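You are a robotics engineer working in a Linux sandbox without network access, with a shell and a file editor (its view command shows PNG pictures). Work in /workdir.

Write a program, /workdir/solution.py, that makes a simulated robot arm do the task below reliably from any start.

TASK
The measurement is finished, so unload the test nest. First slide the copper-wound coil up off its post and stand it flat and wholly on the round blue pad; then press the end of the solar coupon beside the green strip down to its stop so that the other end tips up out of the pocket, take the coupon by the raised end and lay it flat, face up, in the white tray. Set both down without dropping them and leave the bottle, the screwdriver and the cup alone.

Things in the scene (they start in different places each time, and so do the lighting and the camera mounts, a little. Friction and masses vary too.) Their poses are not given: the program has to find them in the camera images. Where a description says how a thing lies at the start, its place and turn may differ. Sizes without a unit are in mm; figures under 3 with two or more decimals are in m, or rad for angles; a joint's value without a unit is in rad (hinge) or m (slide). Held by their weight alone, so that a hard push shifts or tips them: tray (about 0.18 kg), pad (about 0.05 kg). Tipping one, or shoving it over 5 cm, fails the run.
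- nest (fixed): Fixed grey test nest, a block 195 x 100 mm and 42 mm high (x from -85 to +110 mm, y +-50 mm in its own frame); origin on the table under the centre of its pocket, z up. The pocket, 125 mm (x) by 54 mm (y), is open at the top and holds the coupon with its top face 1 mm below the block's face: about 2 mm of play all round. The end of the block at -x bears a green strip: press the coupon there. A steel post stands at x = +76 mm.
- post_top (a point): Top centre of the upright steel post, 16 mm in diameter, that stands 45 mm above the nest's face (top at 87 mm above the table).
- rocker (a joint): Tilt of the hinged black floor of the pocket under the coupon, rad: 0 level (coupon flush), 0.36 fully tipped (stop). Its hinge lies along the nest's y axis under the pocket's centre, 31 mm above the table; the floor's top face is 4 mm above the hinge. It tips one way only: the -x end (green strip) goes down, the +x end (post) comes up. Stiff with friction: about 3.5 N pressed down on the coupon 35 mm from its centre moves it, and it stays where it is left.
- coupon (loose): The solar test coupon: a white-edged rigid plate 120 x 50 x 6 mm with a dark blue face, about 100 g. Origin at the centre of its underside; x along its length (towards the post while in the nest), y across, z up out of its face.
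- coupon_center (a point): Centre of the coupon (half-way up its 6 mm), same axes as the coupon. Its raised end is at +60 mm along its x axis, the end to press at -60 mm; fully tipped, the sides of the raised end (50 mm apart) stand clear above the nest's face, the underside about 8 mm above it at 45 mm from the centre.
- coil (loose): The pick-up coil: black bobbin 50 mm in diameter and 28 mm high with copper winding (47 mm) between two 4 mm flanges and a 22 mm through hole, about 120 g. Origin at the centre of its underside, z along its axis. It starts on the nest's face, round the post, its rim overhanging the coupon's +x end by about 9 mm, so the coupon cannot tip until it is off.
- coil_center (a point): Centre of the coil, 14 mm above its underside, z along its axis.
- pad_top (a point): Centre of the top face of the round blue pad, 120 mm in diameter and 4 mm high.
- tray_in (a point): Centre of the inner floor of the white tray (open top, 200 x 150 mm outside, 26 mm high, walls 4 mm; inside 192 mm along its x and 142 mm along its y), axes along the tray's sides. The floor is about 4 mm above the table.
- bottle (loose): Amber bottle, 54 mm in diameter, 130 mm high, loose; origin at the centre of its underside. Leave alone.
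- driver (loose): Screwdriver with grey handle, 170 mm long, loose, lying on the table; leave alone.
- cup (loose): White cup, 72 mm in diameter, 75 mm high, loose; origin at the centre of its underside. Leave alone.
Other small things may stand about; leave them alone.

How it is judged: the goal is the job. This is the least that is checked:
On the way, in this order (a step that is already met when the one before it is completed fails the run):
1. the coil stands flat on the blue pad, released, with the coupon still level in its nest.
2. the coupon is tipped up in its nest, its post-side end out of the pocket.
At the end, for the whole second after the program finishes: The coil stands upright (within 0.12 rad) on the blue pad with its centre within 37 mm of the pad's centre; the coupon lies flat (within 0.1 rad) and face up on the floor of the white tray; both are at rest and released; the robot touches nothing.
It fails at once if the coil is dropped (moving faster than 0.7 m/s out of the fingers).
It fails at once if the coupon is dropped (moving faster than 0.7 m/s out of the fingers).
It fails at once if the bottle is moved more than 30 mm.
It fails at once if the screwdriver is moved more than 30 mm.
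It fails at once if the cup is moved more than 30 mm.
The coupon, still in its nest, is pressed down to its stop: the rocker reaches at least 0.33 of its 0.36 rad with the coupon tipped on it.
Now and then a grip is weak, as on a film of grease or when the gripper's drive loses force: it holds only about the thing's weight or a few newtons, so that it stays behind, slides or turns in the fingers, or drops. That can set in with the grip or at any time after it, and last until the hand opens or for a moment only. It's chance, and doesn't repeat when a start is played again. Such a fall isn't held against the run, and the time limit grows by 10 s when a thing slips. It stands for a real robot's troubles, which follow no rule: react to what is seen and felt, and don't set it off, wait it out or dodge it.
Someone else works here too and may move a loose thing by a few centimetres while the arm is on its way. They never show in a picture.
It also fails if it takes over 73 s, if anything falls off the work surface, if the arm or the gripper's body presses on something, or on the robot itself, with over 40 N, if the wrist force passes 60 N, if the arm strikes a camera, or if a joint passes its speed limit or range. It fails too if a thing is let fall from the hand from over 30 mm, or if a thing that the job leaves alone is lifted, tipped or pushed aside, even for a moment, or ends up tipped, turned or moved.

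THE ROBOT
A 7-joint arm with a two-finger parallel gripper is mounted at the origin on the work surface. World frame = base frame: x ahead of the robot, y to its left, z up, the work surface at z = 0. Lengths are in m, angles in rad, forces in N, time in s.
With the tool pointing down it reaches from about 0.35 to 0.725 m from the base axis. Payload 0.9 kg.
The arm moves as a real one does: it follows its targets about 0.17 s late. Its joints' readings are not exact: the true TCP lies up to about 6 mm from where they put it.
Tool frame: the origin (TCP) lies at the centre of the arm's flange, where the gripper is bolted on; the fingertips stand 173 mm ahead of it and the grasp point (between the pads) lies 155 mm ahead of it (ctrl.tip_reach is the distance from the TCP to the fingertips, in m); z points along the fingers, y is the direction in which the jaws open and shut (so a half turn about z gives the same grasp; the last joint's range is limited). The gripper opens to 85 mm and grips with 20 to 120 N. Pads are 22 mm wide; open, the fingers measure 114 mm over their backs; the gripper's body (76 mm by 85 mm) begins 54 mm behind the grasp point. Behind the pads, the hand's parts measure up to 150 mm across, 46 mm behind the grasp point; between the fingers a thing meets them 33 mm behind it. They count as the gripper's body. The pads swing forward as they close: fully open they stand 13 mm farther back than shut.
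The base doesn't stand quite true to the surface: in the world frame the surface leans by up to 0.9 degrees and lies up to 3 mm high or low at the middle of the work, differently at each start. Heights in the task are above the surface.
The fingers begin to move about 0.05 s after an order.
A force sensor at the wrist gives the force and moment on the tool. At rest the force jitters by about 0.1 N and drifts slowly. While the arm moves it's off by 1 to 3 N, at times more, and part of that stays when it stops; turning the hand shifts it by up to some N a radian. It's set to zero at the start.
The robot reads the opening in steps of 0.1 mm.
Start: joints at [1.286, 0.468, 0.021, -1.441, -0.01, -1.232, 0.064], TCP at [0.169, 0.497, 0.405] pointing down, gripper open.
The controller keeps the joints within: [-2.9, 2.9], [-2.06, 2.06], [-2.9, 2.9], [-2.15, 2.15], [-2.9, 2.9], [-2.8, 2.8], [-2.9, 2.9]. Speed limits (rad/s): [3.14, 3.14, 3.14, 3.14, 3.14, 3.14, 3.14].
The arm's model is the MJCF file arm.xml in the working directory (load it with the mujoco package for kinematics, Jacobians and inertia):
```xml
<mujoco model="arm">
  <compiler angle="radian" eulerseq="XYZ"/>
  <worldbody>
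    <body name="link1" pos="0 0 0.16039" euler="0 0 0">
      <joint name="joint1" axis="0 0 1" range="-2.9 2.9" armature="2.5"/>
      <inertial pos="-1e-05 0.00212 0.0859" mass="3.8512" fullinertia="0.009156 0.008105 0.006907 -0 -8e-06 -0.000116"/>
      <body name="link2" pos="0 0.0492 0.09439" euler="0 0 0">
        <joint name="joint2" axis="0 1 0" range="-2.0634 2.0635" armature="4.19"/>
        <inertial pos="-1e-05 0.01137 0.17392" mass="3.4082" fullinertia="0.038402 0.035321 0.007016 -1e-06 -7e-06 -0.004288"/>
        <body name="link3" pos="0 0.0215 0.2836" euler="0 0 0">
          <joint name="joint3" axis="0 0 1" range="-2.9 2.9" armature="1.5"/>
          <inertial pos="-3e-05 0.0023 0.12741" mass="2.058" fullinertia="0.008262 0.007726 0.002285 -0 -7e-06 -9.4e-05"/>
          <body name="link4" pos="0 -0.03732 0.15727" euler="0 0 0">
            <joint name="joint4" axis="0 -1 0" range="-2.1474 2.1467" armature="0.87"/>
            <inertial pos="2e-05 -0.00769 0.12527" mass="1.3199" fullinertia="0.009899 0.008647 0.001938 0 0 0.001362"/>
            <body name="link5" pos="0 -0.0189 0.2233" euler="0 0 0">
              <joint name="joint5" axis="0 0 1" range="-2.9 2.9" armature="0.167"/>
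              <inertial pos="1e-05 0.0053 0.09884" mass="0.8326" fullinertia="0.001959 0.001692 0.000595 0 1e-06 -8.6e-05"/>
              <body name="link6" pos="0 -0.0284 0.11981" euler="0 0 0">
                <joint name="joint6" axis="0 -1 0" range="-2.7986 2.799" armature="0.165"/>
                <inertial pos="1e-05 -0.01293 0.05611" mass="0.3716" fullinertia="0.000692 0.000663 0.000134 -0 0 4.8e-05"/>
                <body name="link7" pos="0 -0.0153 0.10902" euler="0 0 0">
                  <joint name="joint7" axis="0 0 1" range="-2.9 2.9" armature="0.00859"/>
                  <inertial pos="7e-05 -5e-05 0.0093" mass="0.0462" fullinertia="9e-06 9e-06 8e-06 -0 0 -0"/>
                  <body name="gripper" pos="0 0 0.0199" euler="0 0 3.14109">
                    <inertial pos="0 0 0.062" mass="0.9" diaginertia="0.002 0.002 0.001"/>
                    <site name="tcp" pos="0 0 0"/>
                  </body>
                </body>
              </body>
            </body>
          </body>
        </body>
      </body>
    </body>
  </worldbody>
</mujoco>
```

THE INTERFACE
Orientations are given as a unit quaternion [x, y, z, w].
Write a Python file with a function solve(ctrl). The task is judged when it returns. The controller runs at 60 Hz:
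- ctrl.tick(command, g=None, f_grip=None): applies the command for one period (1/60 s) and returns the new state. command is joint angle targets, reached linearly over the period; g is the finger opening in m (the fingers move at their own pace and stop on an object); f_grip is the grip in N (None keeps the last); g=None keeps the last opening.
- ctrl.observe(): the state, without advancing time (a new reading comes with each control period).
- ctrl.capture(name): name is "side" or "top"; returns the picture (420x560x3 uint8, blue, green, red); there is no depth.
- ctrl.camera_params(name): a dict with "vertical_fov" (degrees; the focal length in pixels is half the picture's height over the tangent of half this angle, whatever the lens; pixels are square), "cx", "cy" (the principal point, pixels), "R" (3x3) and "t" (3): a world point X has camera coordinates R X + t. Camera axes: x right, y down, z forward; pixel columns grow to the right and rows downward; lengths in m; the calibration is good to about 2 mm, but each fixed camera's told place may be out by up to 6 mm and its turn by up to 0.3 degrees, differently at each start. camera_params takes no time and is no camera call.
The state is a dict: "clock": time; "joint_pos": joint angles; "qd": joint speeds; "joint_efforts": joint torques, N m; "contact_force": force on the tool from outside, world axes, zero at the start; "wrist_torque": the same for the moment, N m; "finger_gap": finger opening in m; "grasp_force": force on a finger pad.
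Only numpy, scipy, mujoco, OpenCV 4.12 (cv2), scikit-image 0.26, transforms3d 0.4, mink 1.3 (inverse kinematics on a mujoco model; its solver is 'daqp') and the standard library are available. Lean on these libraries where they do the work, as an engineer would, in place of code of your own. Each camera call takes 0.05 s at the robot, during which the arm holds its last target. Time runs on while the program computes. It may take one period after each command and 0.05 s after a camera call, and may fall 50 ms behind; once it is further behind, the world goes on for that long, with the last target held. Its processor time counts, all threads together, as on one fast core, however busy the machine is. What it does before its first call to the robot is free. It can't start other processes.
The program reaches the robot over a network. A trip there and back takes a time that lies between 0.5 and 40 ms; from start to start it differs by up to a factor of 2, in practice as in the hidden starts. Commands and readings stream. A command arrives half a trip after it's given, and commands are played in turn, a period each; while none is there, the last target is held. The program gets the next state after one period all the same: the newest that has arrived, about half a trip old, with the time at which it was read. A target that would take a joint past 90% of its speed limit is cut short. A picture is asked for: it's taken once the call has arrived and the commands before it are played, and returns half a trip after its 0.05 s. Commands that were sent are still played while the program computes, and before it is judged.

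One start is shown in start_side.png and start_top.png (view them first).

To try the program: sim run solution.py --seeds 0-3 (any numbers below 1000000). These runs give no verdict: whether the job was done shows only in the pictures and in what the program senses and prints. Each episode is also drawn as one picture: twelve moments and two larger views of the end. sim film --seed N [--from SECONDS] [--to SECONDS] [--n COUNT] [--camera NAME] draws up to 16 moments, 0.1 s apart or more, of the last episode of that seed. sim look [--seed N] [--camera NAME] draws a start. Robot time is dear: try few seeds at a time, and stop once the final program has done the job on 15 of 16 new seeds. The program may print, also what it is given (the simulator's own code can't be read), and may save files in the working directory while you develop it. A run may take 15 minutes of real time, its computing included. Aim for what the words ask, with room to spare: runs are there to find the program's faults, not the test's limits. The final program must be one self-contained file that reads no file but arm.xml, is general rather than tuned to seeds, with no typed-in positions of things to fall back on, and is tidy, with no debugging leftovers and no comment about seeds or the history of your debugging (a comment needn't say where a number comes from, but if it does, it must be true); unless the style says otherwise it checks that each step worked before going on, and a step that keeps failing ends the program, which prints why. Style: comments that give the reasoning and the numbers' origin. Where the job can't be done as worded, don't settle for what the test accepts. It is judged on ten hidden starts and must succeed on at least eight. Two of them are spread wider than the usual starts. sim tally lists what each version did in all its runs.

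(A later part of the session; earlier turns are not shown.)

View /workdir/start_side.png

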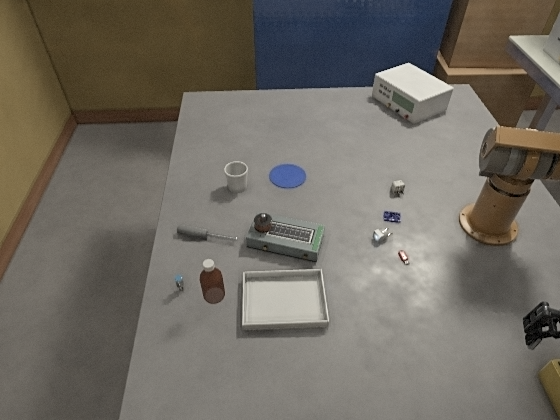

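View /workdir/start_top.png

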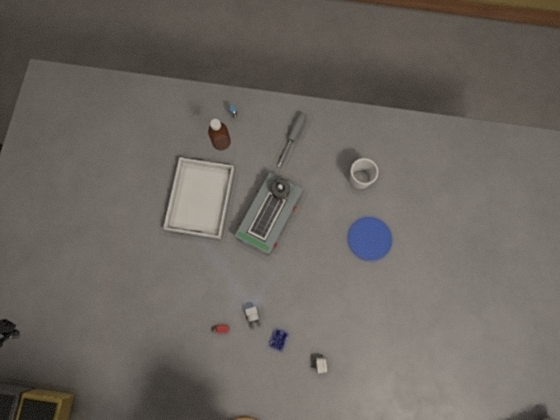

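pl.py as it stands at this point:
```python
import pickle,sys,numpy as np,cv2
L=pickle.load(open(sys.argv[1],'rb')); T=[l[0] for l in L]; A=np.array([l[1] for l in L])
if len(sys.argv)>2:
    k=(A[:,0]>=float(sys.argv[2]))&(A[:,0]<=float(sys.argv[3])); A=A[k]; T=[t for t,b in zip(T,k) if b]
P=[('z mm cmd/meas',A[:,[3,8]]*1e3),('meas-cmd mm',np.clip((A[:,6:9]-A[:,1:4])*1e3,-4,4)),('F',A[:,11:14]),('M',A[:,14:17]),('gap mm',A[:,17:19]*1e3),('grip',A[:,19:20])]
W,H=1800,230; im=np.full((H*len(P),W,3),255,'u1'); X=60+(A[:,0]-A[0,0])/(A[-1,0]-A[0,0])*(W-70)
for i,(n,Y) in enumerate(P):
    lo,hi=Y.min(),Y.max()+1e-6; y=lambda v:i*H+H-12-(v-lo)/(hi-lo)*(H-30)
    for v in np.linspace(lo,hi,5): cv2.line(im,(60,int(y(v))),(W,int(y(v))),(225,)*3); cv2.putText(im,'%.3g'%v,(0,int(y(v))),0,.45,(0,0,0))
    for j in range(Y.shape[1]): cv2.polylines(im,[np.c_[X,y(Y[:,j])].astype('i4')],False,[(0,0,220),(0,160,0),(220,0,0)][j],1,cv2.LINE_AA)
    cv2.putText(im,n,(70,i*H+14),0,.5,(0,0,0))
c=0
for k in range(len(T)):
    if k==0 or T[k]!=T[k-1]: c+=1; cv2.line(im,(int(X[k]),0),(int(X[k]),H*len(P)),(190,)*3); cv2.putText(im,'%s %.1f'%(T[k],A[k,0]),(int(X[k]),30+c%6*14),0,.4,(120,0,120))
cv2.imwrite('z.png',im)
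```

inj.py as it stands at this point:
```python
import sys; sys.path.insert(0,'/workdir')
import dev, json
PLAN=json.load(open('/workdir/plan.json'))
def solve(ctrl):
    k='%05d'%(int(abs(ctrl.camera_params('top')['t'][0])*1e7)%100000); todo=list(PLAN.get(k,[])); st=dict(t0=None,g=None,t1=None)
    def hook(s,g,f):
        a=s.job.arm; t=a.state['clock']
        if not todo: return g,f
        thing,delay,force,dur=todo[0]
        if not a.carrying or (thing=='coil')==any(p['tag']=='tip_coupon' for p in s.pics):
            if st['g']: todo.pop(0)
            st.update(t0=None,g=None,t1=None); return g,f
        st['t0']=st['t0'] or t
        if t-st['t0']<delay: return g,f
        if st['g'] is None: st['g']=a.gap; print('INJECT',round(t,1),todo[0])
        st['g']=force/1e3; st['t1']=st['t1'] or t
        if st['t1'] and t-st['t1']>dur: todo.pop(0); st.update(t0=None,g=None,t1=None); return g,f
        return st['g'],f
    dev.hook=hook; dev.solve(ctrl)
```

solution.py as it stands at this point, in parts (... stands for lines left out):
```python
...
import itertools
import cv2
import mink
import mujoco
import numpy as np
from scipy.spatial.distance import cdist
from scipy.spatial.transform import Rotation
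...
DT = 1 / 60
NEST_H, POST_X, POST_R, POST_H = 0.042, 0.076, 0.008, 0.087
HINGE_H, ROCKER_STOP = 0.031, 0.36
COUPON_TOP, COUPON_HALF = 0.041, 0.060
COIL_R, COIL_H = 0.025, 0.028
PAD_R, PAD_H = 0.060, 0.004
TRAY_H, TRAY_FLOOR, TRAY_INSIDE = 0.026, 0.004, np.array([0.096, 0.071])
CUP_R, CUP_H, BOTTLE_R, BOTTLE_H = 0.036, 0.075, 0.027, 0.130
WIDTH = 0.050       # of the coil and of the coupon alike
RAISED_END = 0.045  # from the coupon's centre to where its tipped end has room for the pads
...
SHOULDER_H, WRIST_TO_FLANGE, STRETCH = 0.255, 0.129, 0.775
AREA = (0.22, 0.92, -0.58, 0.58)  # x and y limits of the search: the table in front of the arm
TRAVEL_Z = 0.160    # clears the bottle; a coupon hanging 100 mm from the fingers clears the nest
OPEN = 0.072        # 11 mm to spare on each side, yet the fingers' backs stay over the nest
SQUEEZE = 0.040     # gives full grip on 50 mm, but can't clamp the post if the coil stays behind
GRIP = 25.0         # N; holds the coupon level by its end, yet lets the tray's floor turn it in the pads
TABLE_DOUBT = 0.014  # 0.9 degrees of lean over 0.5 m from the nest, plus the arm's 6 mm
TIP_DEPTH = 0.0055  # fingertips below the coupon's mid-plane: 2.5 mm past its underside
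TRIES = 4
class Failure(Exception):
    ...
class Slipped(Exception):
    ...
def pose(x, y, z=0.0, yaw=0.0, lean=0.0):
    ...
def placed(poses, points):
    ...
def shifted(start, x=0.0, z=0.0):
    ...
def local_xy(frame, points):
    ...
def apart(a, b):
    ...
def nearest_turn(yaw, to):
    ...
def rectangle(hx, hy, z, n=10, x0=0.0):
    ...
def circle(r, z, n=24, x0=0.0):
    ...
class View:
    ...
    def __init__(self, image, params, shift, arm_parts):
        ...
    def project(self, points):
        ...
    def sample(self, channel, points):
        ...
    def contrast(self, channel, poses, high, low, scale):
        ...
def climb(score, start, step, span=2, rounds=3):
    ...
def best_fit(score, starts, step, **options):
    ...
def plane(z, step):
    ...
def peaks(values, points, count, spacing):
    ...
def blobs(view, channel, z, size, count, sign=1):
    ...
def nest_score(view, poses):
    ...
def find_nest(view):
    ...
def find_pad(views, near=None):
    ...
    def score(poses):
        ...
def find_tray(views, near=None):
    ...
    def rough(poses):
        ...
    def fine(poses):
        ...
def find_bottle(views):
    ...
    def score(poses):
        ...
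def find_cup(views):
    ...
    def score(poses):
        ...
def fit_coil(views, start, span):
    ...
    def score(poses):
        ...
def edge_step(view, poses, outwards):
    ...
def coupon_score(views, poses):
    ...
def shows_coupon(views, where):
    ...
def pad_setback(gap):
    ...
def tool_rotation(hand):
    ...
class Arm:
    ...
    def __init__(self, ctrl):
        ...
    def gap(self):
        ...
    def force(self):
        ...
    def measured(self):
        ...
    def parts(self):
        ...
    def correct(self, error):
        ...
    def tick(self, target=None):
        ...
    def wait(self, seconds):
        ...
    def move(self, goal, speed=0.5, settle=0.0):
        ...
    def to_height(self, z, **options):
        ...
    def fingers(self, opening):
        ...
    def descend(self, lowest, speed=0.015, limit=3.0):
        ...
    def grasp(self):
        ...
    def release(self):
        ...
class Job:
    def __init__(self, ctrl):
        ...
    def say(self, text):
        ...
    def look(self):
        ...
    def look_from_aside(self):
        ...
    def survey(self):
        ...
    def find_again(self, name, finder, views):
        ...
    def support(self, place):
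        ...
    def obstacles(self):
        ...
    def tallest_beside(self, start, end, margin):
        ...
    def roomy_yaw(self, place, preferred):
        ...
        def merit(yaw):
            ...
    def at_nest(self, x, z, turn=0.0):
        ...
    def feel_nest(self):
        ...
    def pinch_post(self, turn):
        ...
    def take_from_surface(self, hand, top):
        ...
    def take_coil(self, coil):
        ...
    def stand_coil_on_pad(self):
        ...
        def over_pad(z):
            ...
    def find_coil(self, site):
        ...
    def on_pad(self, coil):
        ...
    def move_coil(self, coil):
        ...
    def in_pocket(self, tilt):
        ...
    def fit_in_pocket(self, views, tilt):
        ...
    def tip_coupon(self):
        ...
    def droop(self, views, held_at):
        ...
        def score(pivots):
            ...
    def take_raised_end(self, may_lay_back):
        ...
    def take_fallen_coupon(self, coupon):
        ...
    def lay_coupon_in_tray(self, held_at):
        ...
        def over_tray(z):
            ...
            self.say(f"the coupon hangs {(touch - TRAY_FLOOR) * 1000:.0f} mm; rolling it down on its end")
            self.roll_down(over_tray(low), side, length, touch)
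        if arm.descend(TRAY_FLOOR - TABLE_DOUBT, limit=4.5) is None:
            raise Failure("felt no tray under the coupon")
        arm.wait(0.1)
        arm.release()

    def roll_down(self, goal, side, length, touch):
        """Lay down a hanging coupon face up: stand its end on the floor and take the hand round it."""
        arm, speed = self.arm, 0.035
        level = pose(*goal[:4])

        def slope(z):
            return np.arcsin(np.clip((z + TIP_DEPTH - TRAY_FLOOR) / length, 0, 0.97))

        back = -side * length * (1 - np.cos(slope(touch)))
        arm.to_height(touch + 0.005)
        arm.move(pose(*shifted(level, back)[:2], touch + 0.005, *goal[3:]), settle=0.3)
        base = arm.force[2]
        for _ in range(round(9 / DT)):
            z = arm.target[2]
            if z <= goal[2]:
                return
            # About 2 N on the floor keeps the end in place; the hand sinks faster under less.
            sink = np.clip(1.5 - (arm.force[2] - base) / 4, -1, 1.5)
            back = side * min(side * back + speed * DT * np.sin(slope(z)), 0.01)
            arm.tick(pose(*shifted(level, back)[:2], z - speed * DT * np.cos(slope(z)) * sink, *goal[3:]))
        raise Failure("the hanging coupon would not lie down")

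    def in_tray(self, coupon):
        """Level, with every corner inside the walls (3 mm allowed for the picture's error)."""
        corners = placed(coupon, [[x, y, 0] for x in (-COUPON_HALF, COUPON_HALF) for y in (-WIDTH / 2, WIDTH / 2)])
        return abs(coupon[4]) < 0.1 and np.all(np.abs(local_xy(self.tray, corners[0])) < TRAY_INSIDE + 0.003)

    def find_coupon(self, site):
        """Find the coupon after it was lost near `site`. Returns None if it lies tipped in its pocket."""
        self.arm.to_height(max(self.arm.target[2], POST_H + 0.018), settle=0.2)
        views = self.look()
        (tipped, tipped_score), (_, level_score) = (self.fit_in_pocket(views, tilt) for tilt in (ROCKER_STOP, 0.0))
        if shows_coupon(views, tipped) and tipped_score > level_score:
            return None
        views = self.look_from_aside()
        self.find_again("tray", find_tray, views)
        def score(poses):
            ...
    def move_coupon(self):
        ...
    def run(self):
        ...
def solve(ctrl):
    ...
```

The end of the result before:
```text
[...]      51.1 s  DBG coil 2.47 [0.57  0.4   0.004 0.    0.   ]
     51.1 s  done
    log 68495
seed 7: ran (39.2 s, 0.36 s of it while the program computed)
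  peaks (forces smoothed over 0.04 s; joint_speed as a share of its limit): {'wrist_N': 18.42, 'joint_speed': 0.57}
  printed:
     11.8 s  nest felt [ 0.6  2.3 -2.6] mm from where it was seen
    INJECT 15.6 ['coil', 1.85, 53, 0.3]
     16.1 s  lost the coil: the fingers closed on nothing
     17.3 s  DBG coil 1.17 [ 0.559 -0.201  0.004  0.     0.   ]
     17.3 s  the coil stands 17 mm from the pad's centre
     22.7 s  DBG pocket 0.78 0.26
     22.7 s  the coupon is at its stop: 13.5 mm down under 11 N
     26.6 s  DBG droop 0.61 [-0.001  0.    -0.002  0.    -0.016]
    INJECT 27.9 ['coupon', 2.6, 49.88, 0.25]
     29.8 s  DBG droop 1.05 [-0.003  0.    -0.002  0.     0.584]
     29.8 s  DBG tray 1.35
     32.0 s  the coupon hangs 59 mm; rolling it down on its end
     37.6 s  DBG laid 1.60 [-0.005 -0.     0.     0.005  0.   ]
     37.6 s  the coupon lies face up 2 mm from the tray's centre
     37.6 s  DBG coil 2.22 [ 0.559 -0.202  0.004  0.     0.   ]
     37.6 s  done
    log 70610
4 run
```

```bash
cd /workdir; python pl.py logs/l22755.pkl 29 51; cp z.png z1.png; python pl.py logs/l06072.pkl 31 45; sim film --seed 4 --from 32 --to 44 --n 8
```

View /workdir/z1.png

View /workdir/z.png

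View /workdir/pics/part_4_4.png

```text
picture: /workdir/pics/part_4_4.png
```

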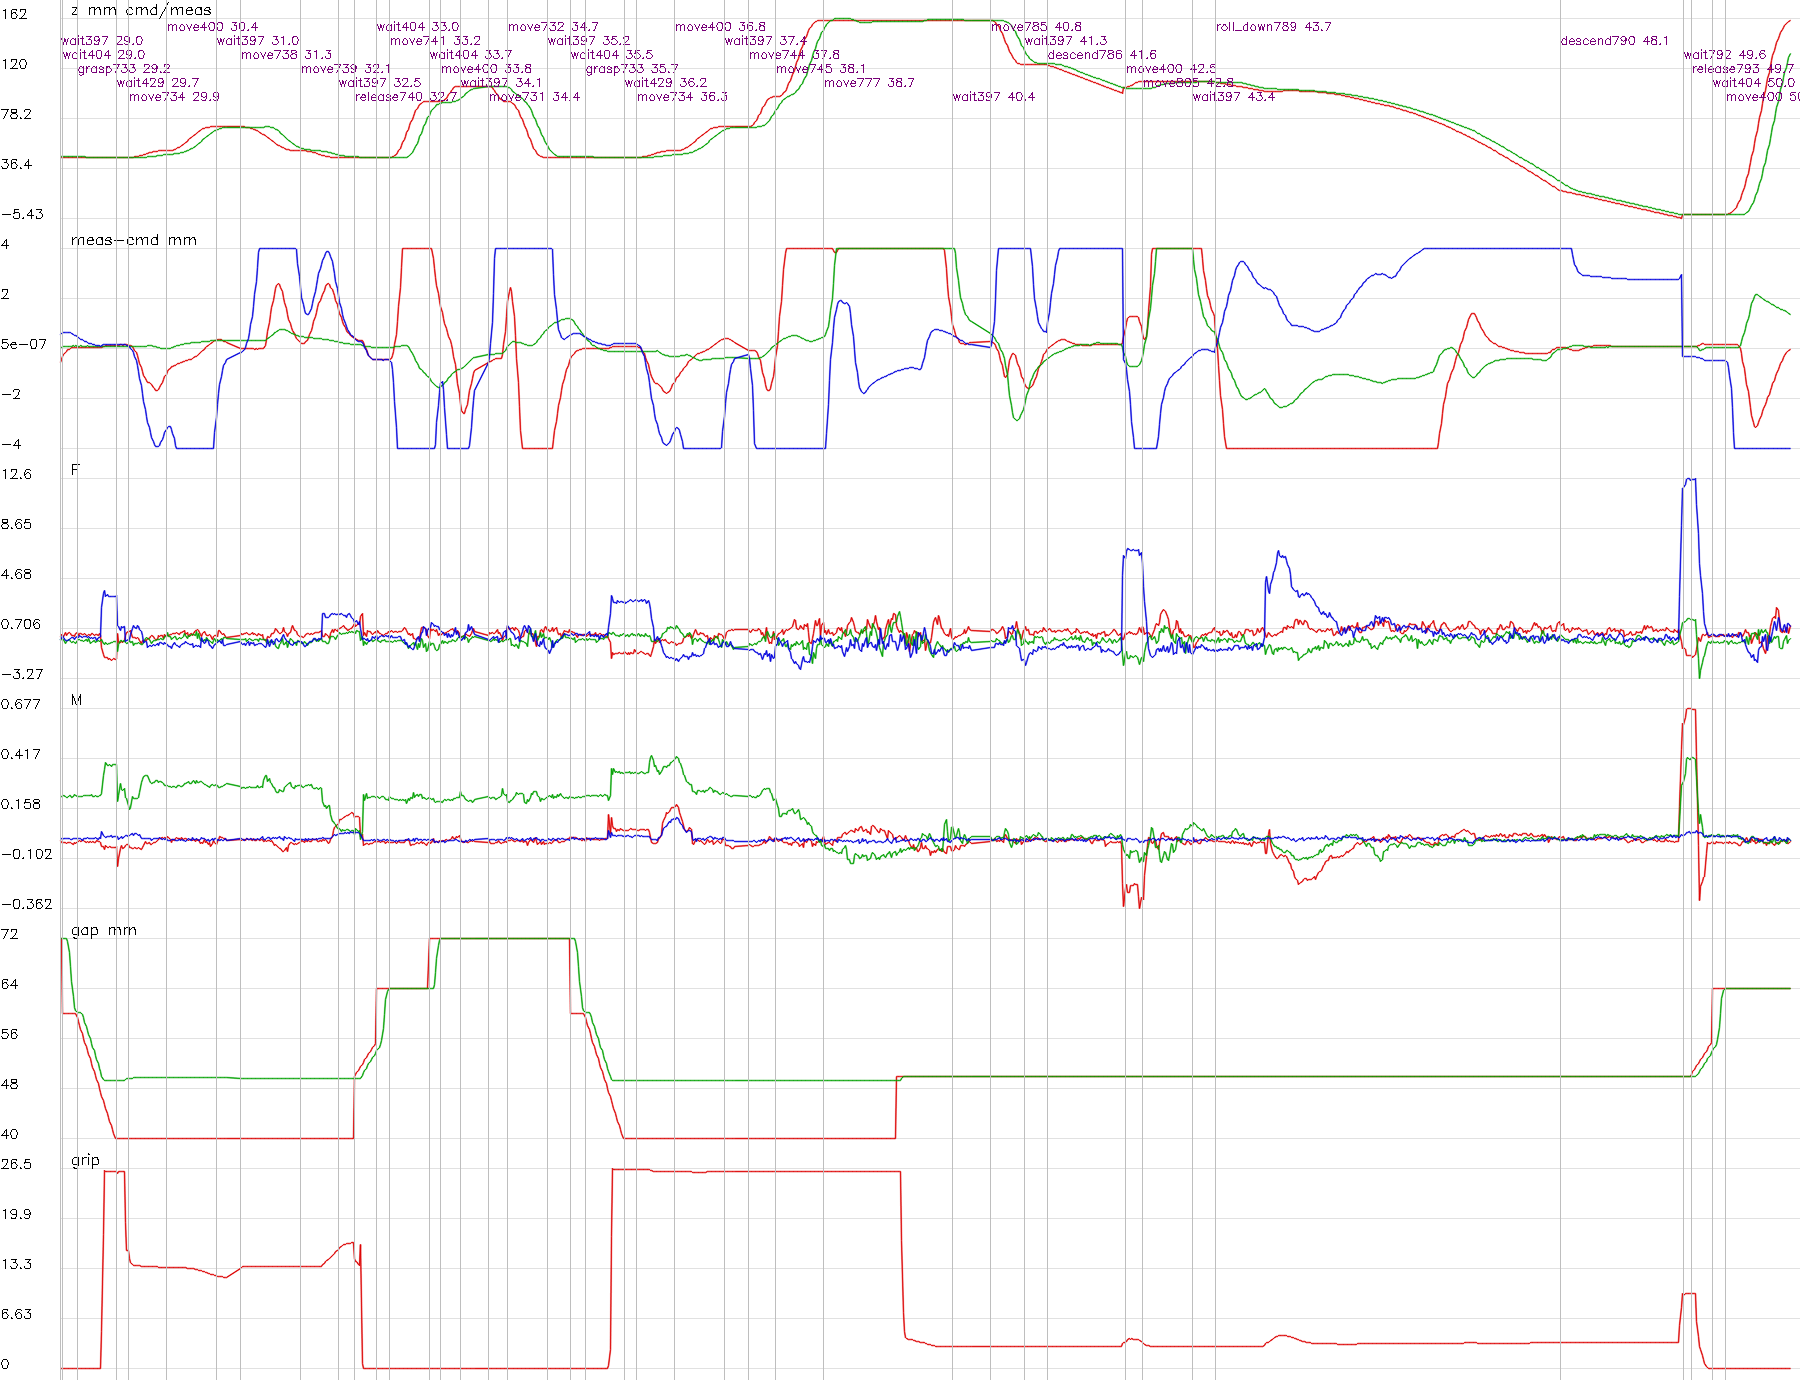

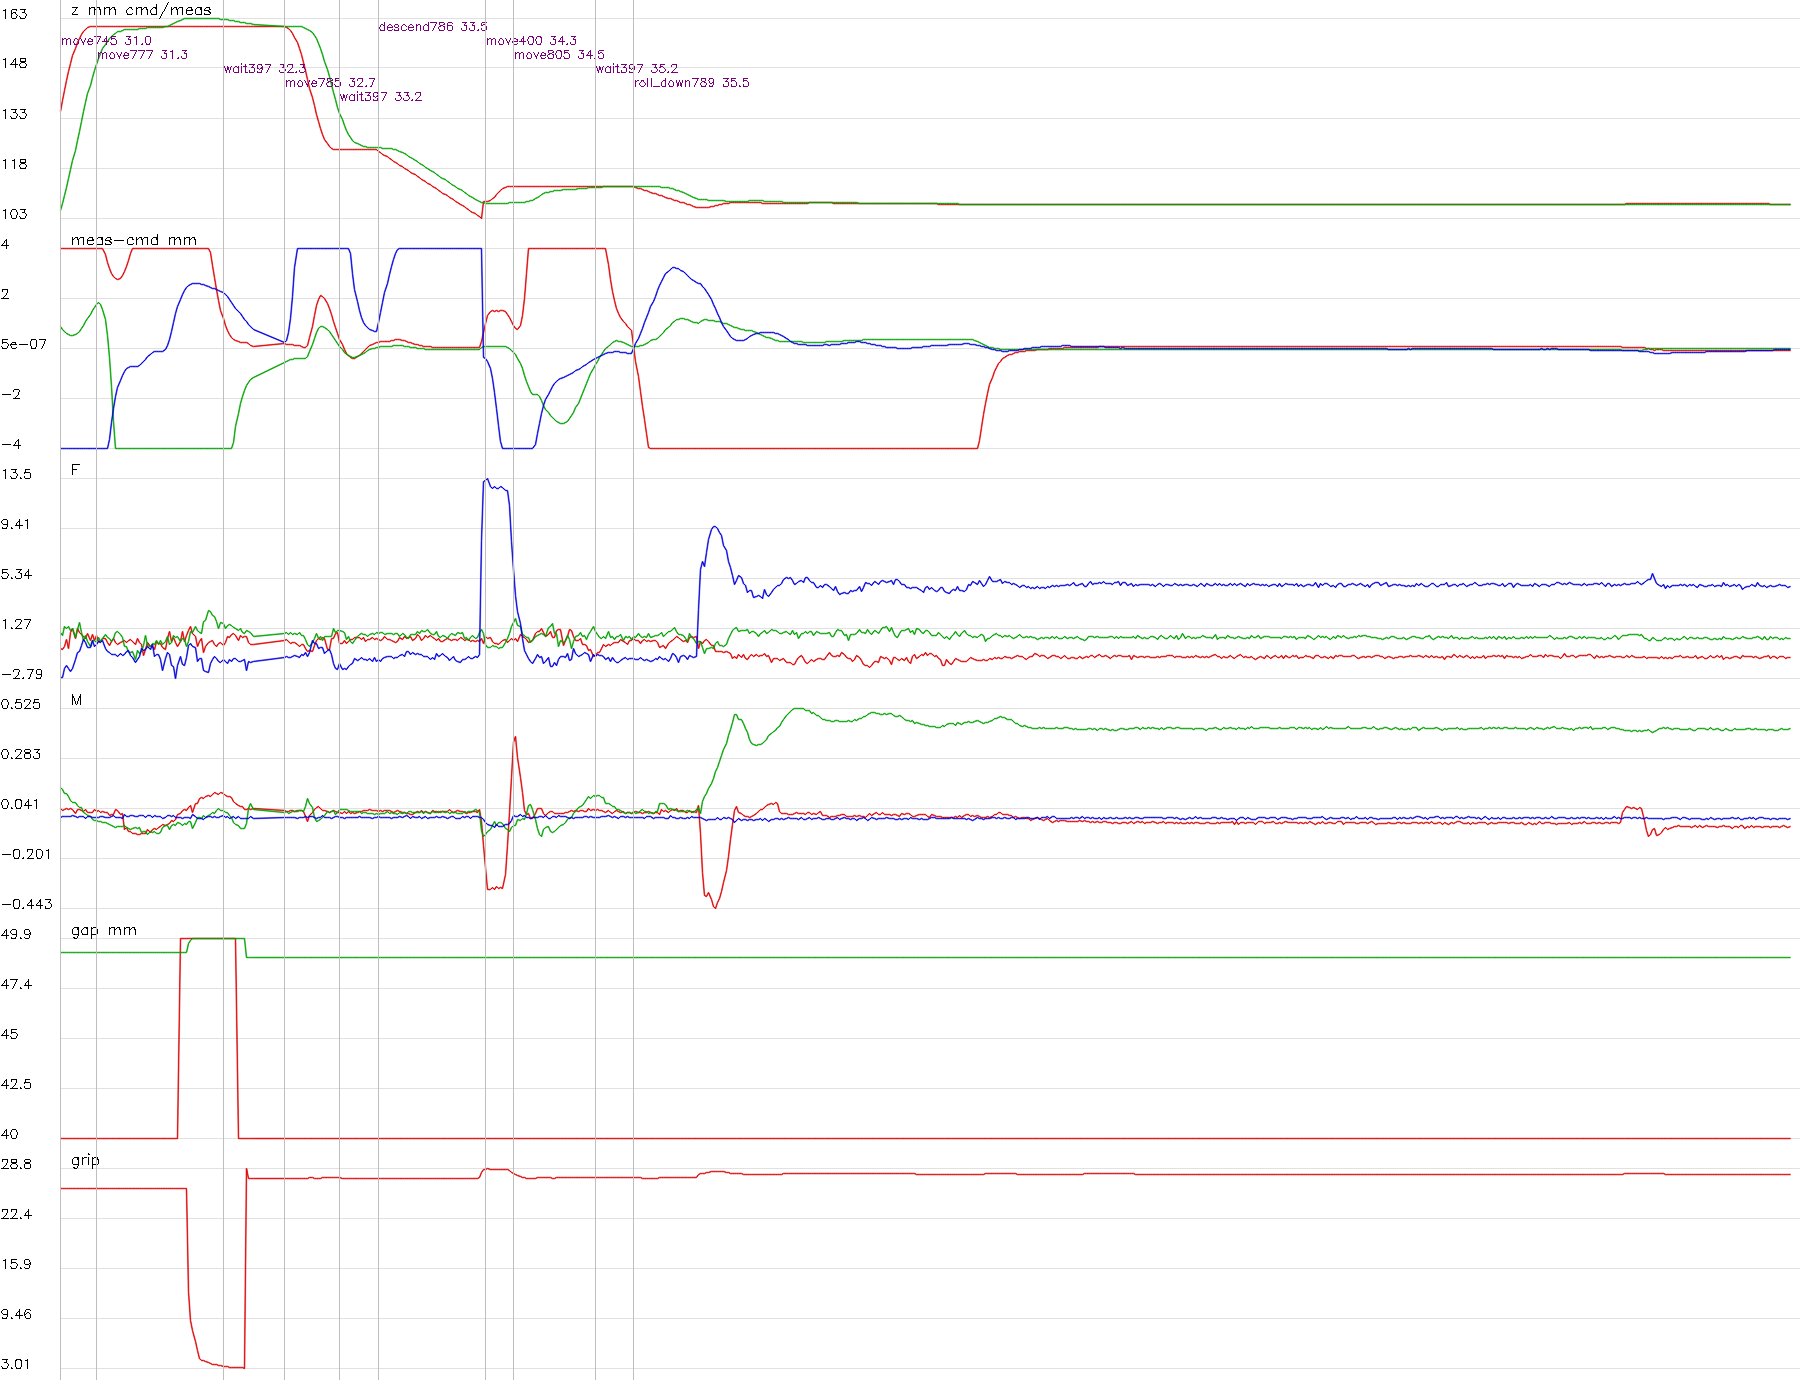

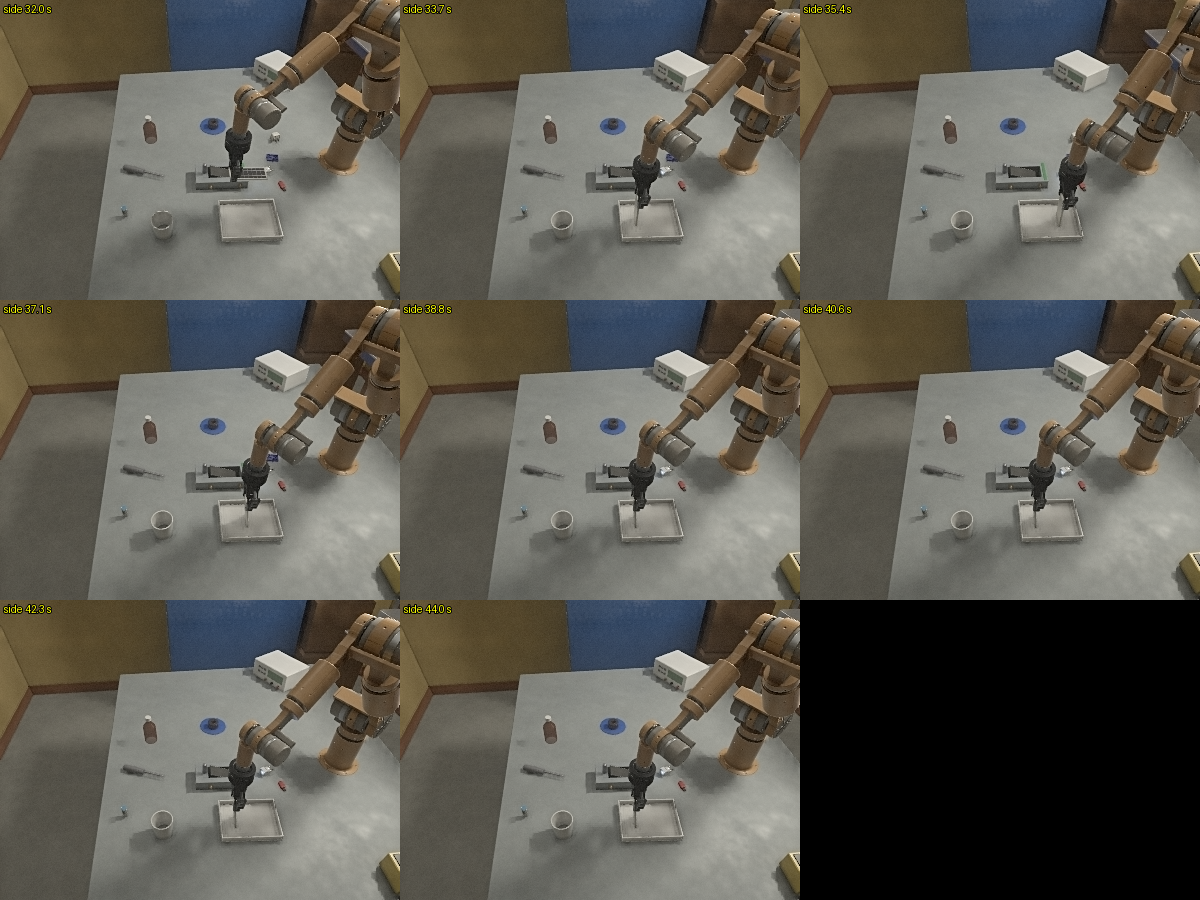

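```bash
cd /workdir; python - <<'E'
s=open('solution.py').read()
a=s.index("    def roll_down("); b=s.index("    def in_tray(")
s=s[:a]+'''    def roll_down(self, goal, side, length, touch):
        """Lay down a hanging coupon face up: stand its end on the floor and take the hand round it."""
        arm, speed, lean = self.arm, 0.04, 0.0

        def slope(z):
            return np.arcsin(np.clip((z + TIP_DEPTH - TRAY_FLOOR) / length, 0, 0.97))

        def hand(along, z, tilt):
            return pose(*shifted(pose(*goal[:4]), side * along)[:2], z, goal[3], goal[4] + side * tilt)

        if slope(touch) > 1.0:  # nearly upright, its end would only skid: lean it, then feel for it again
            lean = -0.35
            arm.to_height(touch + 0.012)
            arm.move(hand(-RAISED_END, touch + 0.012, lean), settle=0.3)
            touch = arm.descend(goal[2], speed=0.025, limit=1.2) or goal[2]
        along = -length * (1 - np.cos(slope(touch)))
        arm.to_height(touch + 0.005)
        arm.move(hand(along, touch + 0.005, lean), settle=0.3)
        base = arm.force[2]
        for _ in range(round(9 / DT)):
            z = arm.target[2]
            if z <= goal[2]:
                return
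            # A few newtons on the floor keep the end in place; the hand stops sinking at 10 N.
            sink = np.clip(1.5 - (arm.force[2] - base) / 7, -1, 1.5)
            along = min(along + speed * DT * np.sin(slope(z)), 0.01)
            z -= speed * DT * np.cos(slope(z)) * sink
            arm.tick(hand(along, z, lean * min((z - goal[2]) / (touch + 0.005 - goal[2]), 1) ** 2))
        raise Failure("the hanging coupon would not lie down")

'''+s[b:]
open('solution.py','w').write(s)
E
echo '{"06072":[["coupon",3.0,49.86,0.45]],"12683":[["coupon",3.3,49.88,0.5]],"41038":[["coil",1.6,53,0.3],["coupon",3.3,49.87,30]],"85952":[["coupon",1.75,53,0.3]]}' > plan.json; sim run inj.py --seeds 4,9,10,11 | grep -v drawn
```

```text
seed 4: ran (45.83 s, 0.36 s of it while the program computed)
  peaks (forces smoothed over 0.04 s; joint_speed as a share of its limit): {'wrist_N': 17.84, 'joint_speed': 0.57}
  printed:
     11.2 s  nest felt [3.  3.9 0.3] mm from where it was seen
     16.5 s  DBG pad 0.64
     20.8 s  DBG coil 1.09 [ 0.482 -0.271  0.004  0.     0.   ]
     20.8 s  the coil stands 4 mm from the pad's centre
     26.3 s  DBG pocket 0.85 0.22
     26.3 s  the coupon is at its stop: 12.4 mm down under 11 N
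     30.2 s  DBG droop 0.61 [-0.001  0.    -0.005  0.    -0.04 ]
    INJECT 31.9 ['coupon', 3.0, 49.86, 0.45]
     32.5 s  DBG droop 0.16 [ 0.005  0.    -0.01   0.     0.032]
     32.5 s  DBG tray 1.19
     34.3 s  the coupon hangs 103 mm; rolling it down on its end
     44.2 s  DBG laid 1.64 [-0.008  0.003  0.    -0.012  0.   ]
     44.2 s  the coupon lies face up 3 mm from the tray's centre
     44.2 s  DBG coil 2.11 [ 0.482 -0.273  0.004  0.     0.   ]
     44.2 s  done
    log 06072
seed 9: ran (55.36 s, 0.36 s of it while the program computed)
  peaks (forces smoothed over 0.04 s; joint_speed as a share of its limit): {'wrist_N': 19.46, 'joint_speed': 0.57}
  printed:
     11.5 s  nest felt [-6.5 -0.7 -4.1] mm from where it was seen
    INJECT 15.0 ['coil', 1.6, 53, 0.3]
     15.5 s  lost the coil: the fingers closed on nothing
     16.7 s  DBG coil 0.75 [0.516 0.205 0.    0.    0.   ]
     25.9 s  DBG pad 0.94
     30.5 s  DBG coil 1.87 [0.489 0.276 0.004 0.    0.   ]
     30.5 s  the coil stands 17 mm from the pad's centre
     35.8 s  DBG pocket 0.82 0.18
     35.8 s  the coupon is at its stop: 12.1 mm down under 10 N
     39.7 s  DBG droop 0.37 [-0.001  0.     0.     0.    -0.004]
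    INJECT 41.7 ['coupon', 3.3, 49.87, 30]
     42.8 s  DBG droop 0.10 [ 0.008  0.     0.007  0.    -0.184]
     42.8 s  DBG tray 0.79
     44.4 s  the coupon hangs 108 mm; rolling it down on its end
     53.8 s  DBG laid 0.67 [-0.004  0.     0.     0.012  0.   ]
     53.8 s  the coupon lies face up 6 mm from the tray's centre
     53.8 s  DBG coil 1.90 [0.489 0.276 0.004 0.    0.   ]
     53.8 s  done
    log 41038
seed 10: ran (46.18 s, 0.34 s of it while the program computed)
  peaks (forces smoothed over 0.04 s; joint_speed as a share of its limit): {'wrist_N': 15.9, 'joint_speed': 0.57}
  printed:
     11.9 s  nest felt [-0.2  4.  -3.1] mm from where it was seen
     17.5 s  DBG pad 0.60
     21.9 s  DBG coil 1.05 [ 0.511 -0.304  0.004  0.     0.   ]
     21.9 s  the coil stands 3 mm from the pad's centre
     27.5 s  DBG pocket 1.03 0.37
     27.5 s  the coupon is at its stop: 12.0 mm down under 10 N
     31.4 s  DBG droop 0.78 [-0.001  0.    -0.005  0.    -0.04 ]
    INJECT 31.9 ['coupon', 1.75, 53, 0.3]
     32.4 s  lost the coupon: the fingers closed on nothing
     37.0 s  DBG droop 0.79 [-0.001  0.    -0.005  0.    -0.04 ]
     39.8 s  DBG droop 1.06 [-0.001  0.     0.001  0.    -0.016]
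     39.8 s  DBG tray 1.09
     44.6 s  DBG laid 1.23 [-0.003 -0.     0.    -0.007  0.   ]
     44.6 s  the coupon lies face up 3 mm from the tray's centre
     44.6 s  DBG coil 2.10 [ 0.51  -0.306  0.004  0.     0.   ]
     44.6 s  done
    log 85952
seed 11: ran (64.74 s, 1.39 s of it while the program computed)
  peaks (forces smoothed over 0.04 s; joint_speed as a share of its limit): {'wrist_N': 16.79, 'joint_speed': 0.57}
  printed:
     11.4 s  nest felt [ 6.2  2.8 -7. ] mm from where it was seen
     18.4 s  DBG pad 0.93
     22.8 s  DBG coil 1.78 [ 0.423 -0.403  0.004  0.     0.   ]
     22.8 s  the coil stands 1 mm from the pad's centre
     29.0 s  DBG pocket 0.99 0.30
     29.0 s  the coupon is at its stop: 13.5 mm down under 10 N
     32.9 s  DBG droop 0.60 [-0.002  0.    -0.003  0.    -0.016]
    INJECT 34.9 ['coupon', 3.3, 49.88, 0.5]
     35.4 s  DBG droop 0.23 [-0.01   0.    -0.006  0.    -0.064]
     35.4 s  DBG tray 1.14
     37.2 s  the coupon hangs 101 mm; rolling it down on its end
     46.0 s  DBG laid 0.65 [ 0.009 -0.009  0.     0.062  0.   ]
     48.7 s  DBG tray 1.38
     48.7 s  the tray lies 67 mm from where it was
     48.7 s  DBG coupon [0.667 0.274 0.007 0.093 0.   ] 0.83 [ 0.659  0.271  0.018  0.167 -0.211] 1.95 0.44 0.77
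     58.0 s  DBG droop 0.89 [-0.001  0.    -0.002  0.     0.02 ]
     58.0 s  DBG tray 1.26
     63.2 s  DBG laid 1.57 [-0. -0.  0.  0.  0.]
     63.2 s  the coupon lies face up 9 mm from the tray's centre
     63.2 s  DBG coil 1.28 [ 0.423 -0.403  0.004  0.     0.   ]
     63.2 s  done
    log 12683
4 run
```

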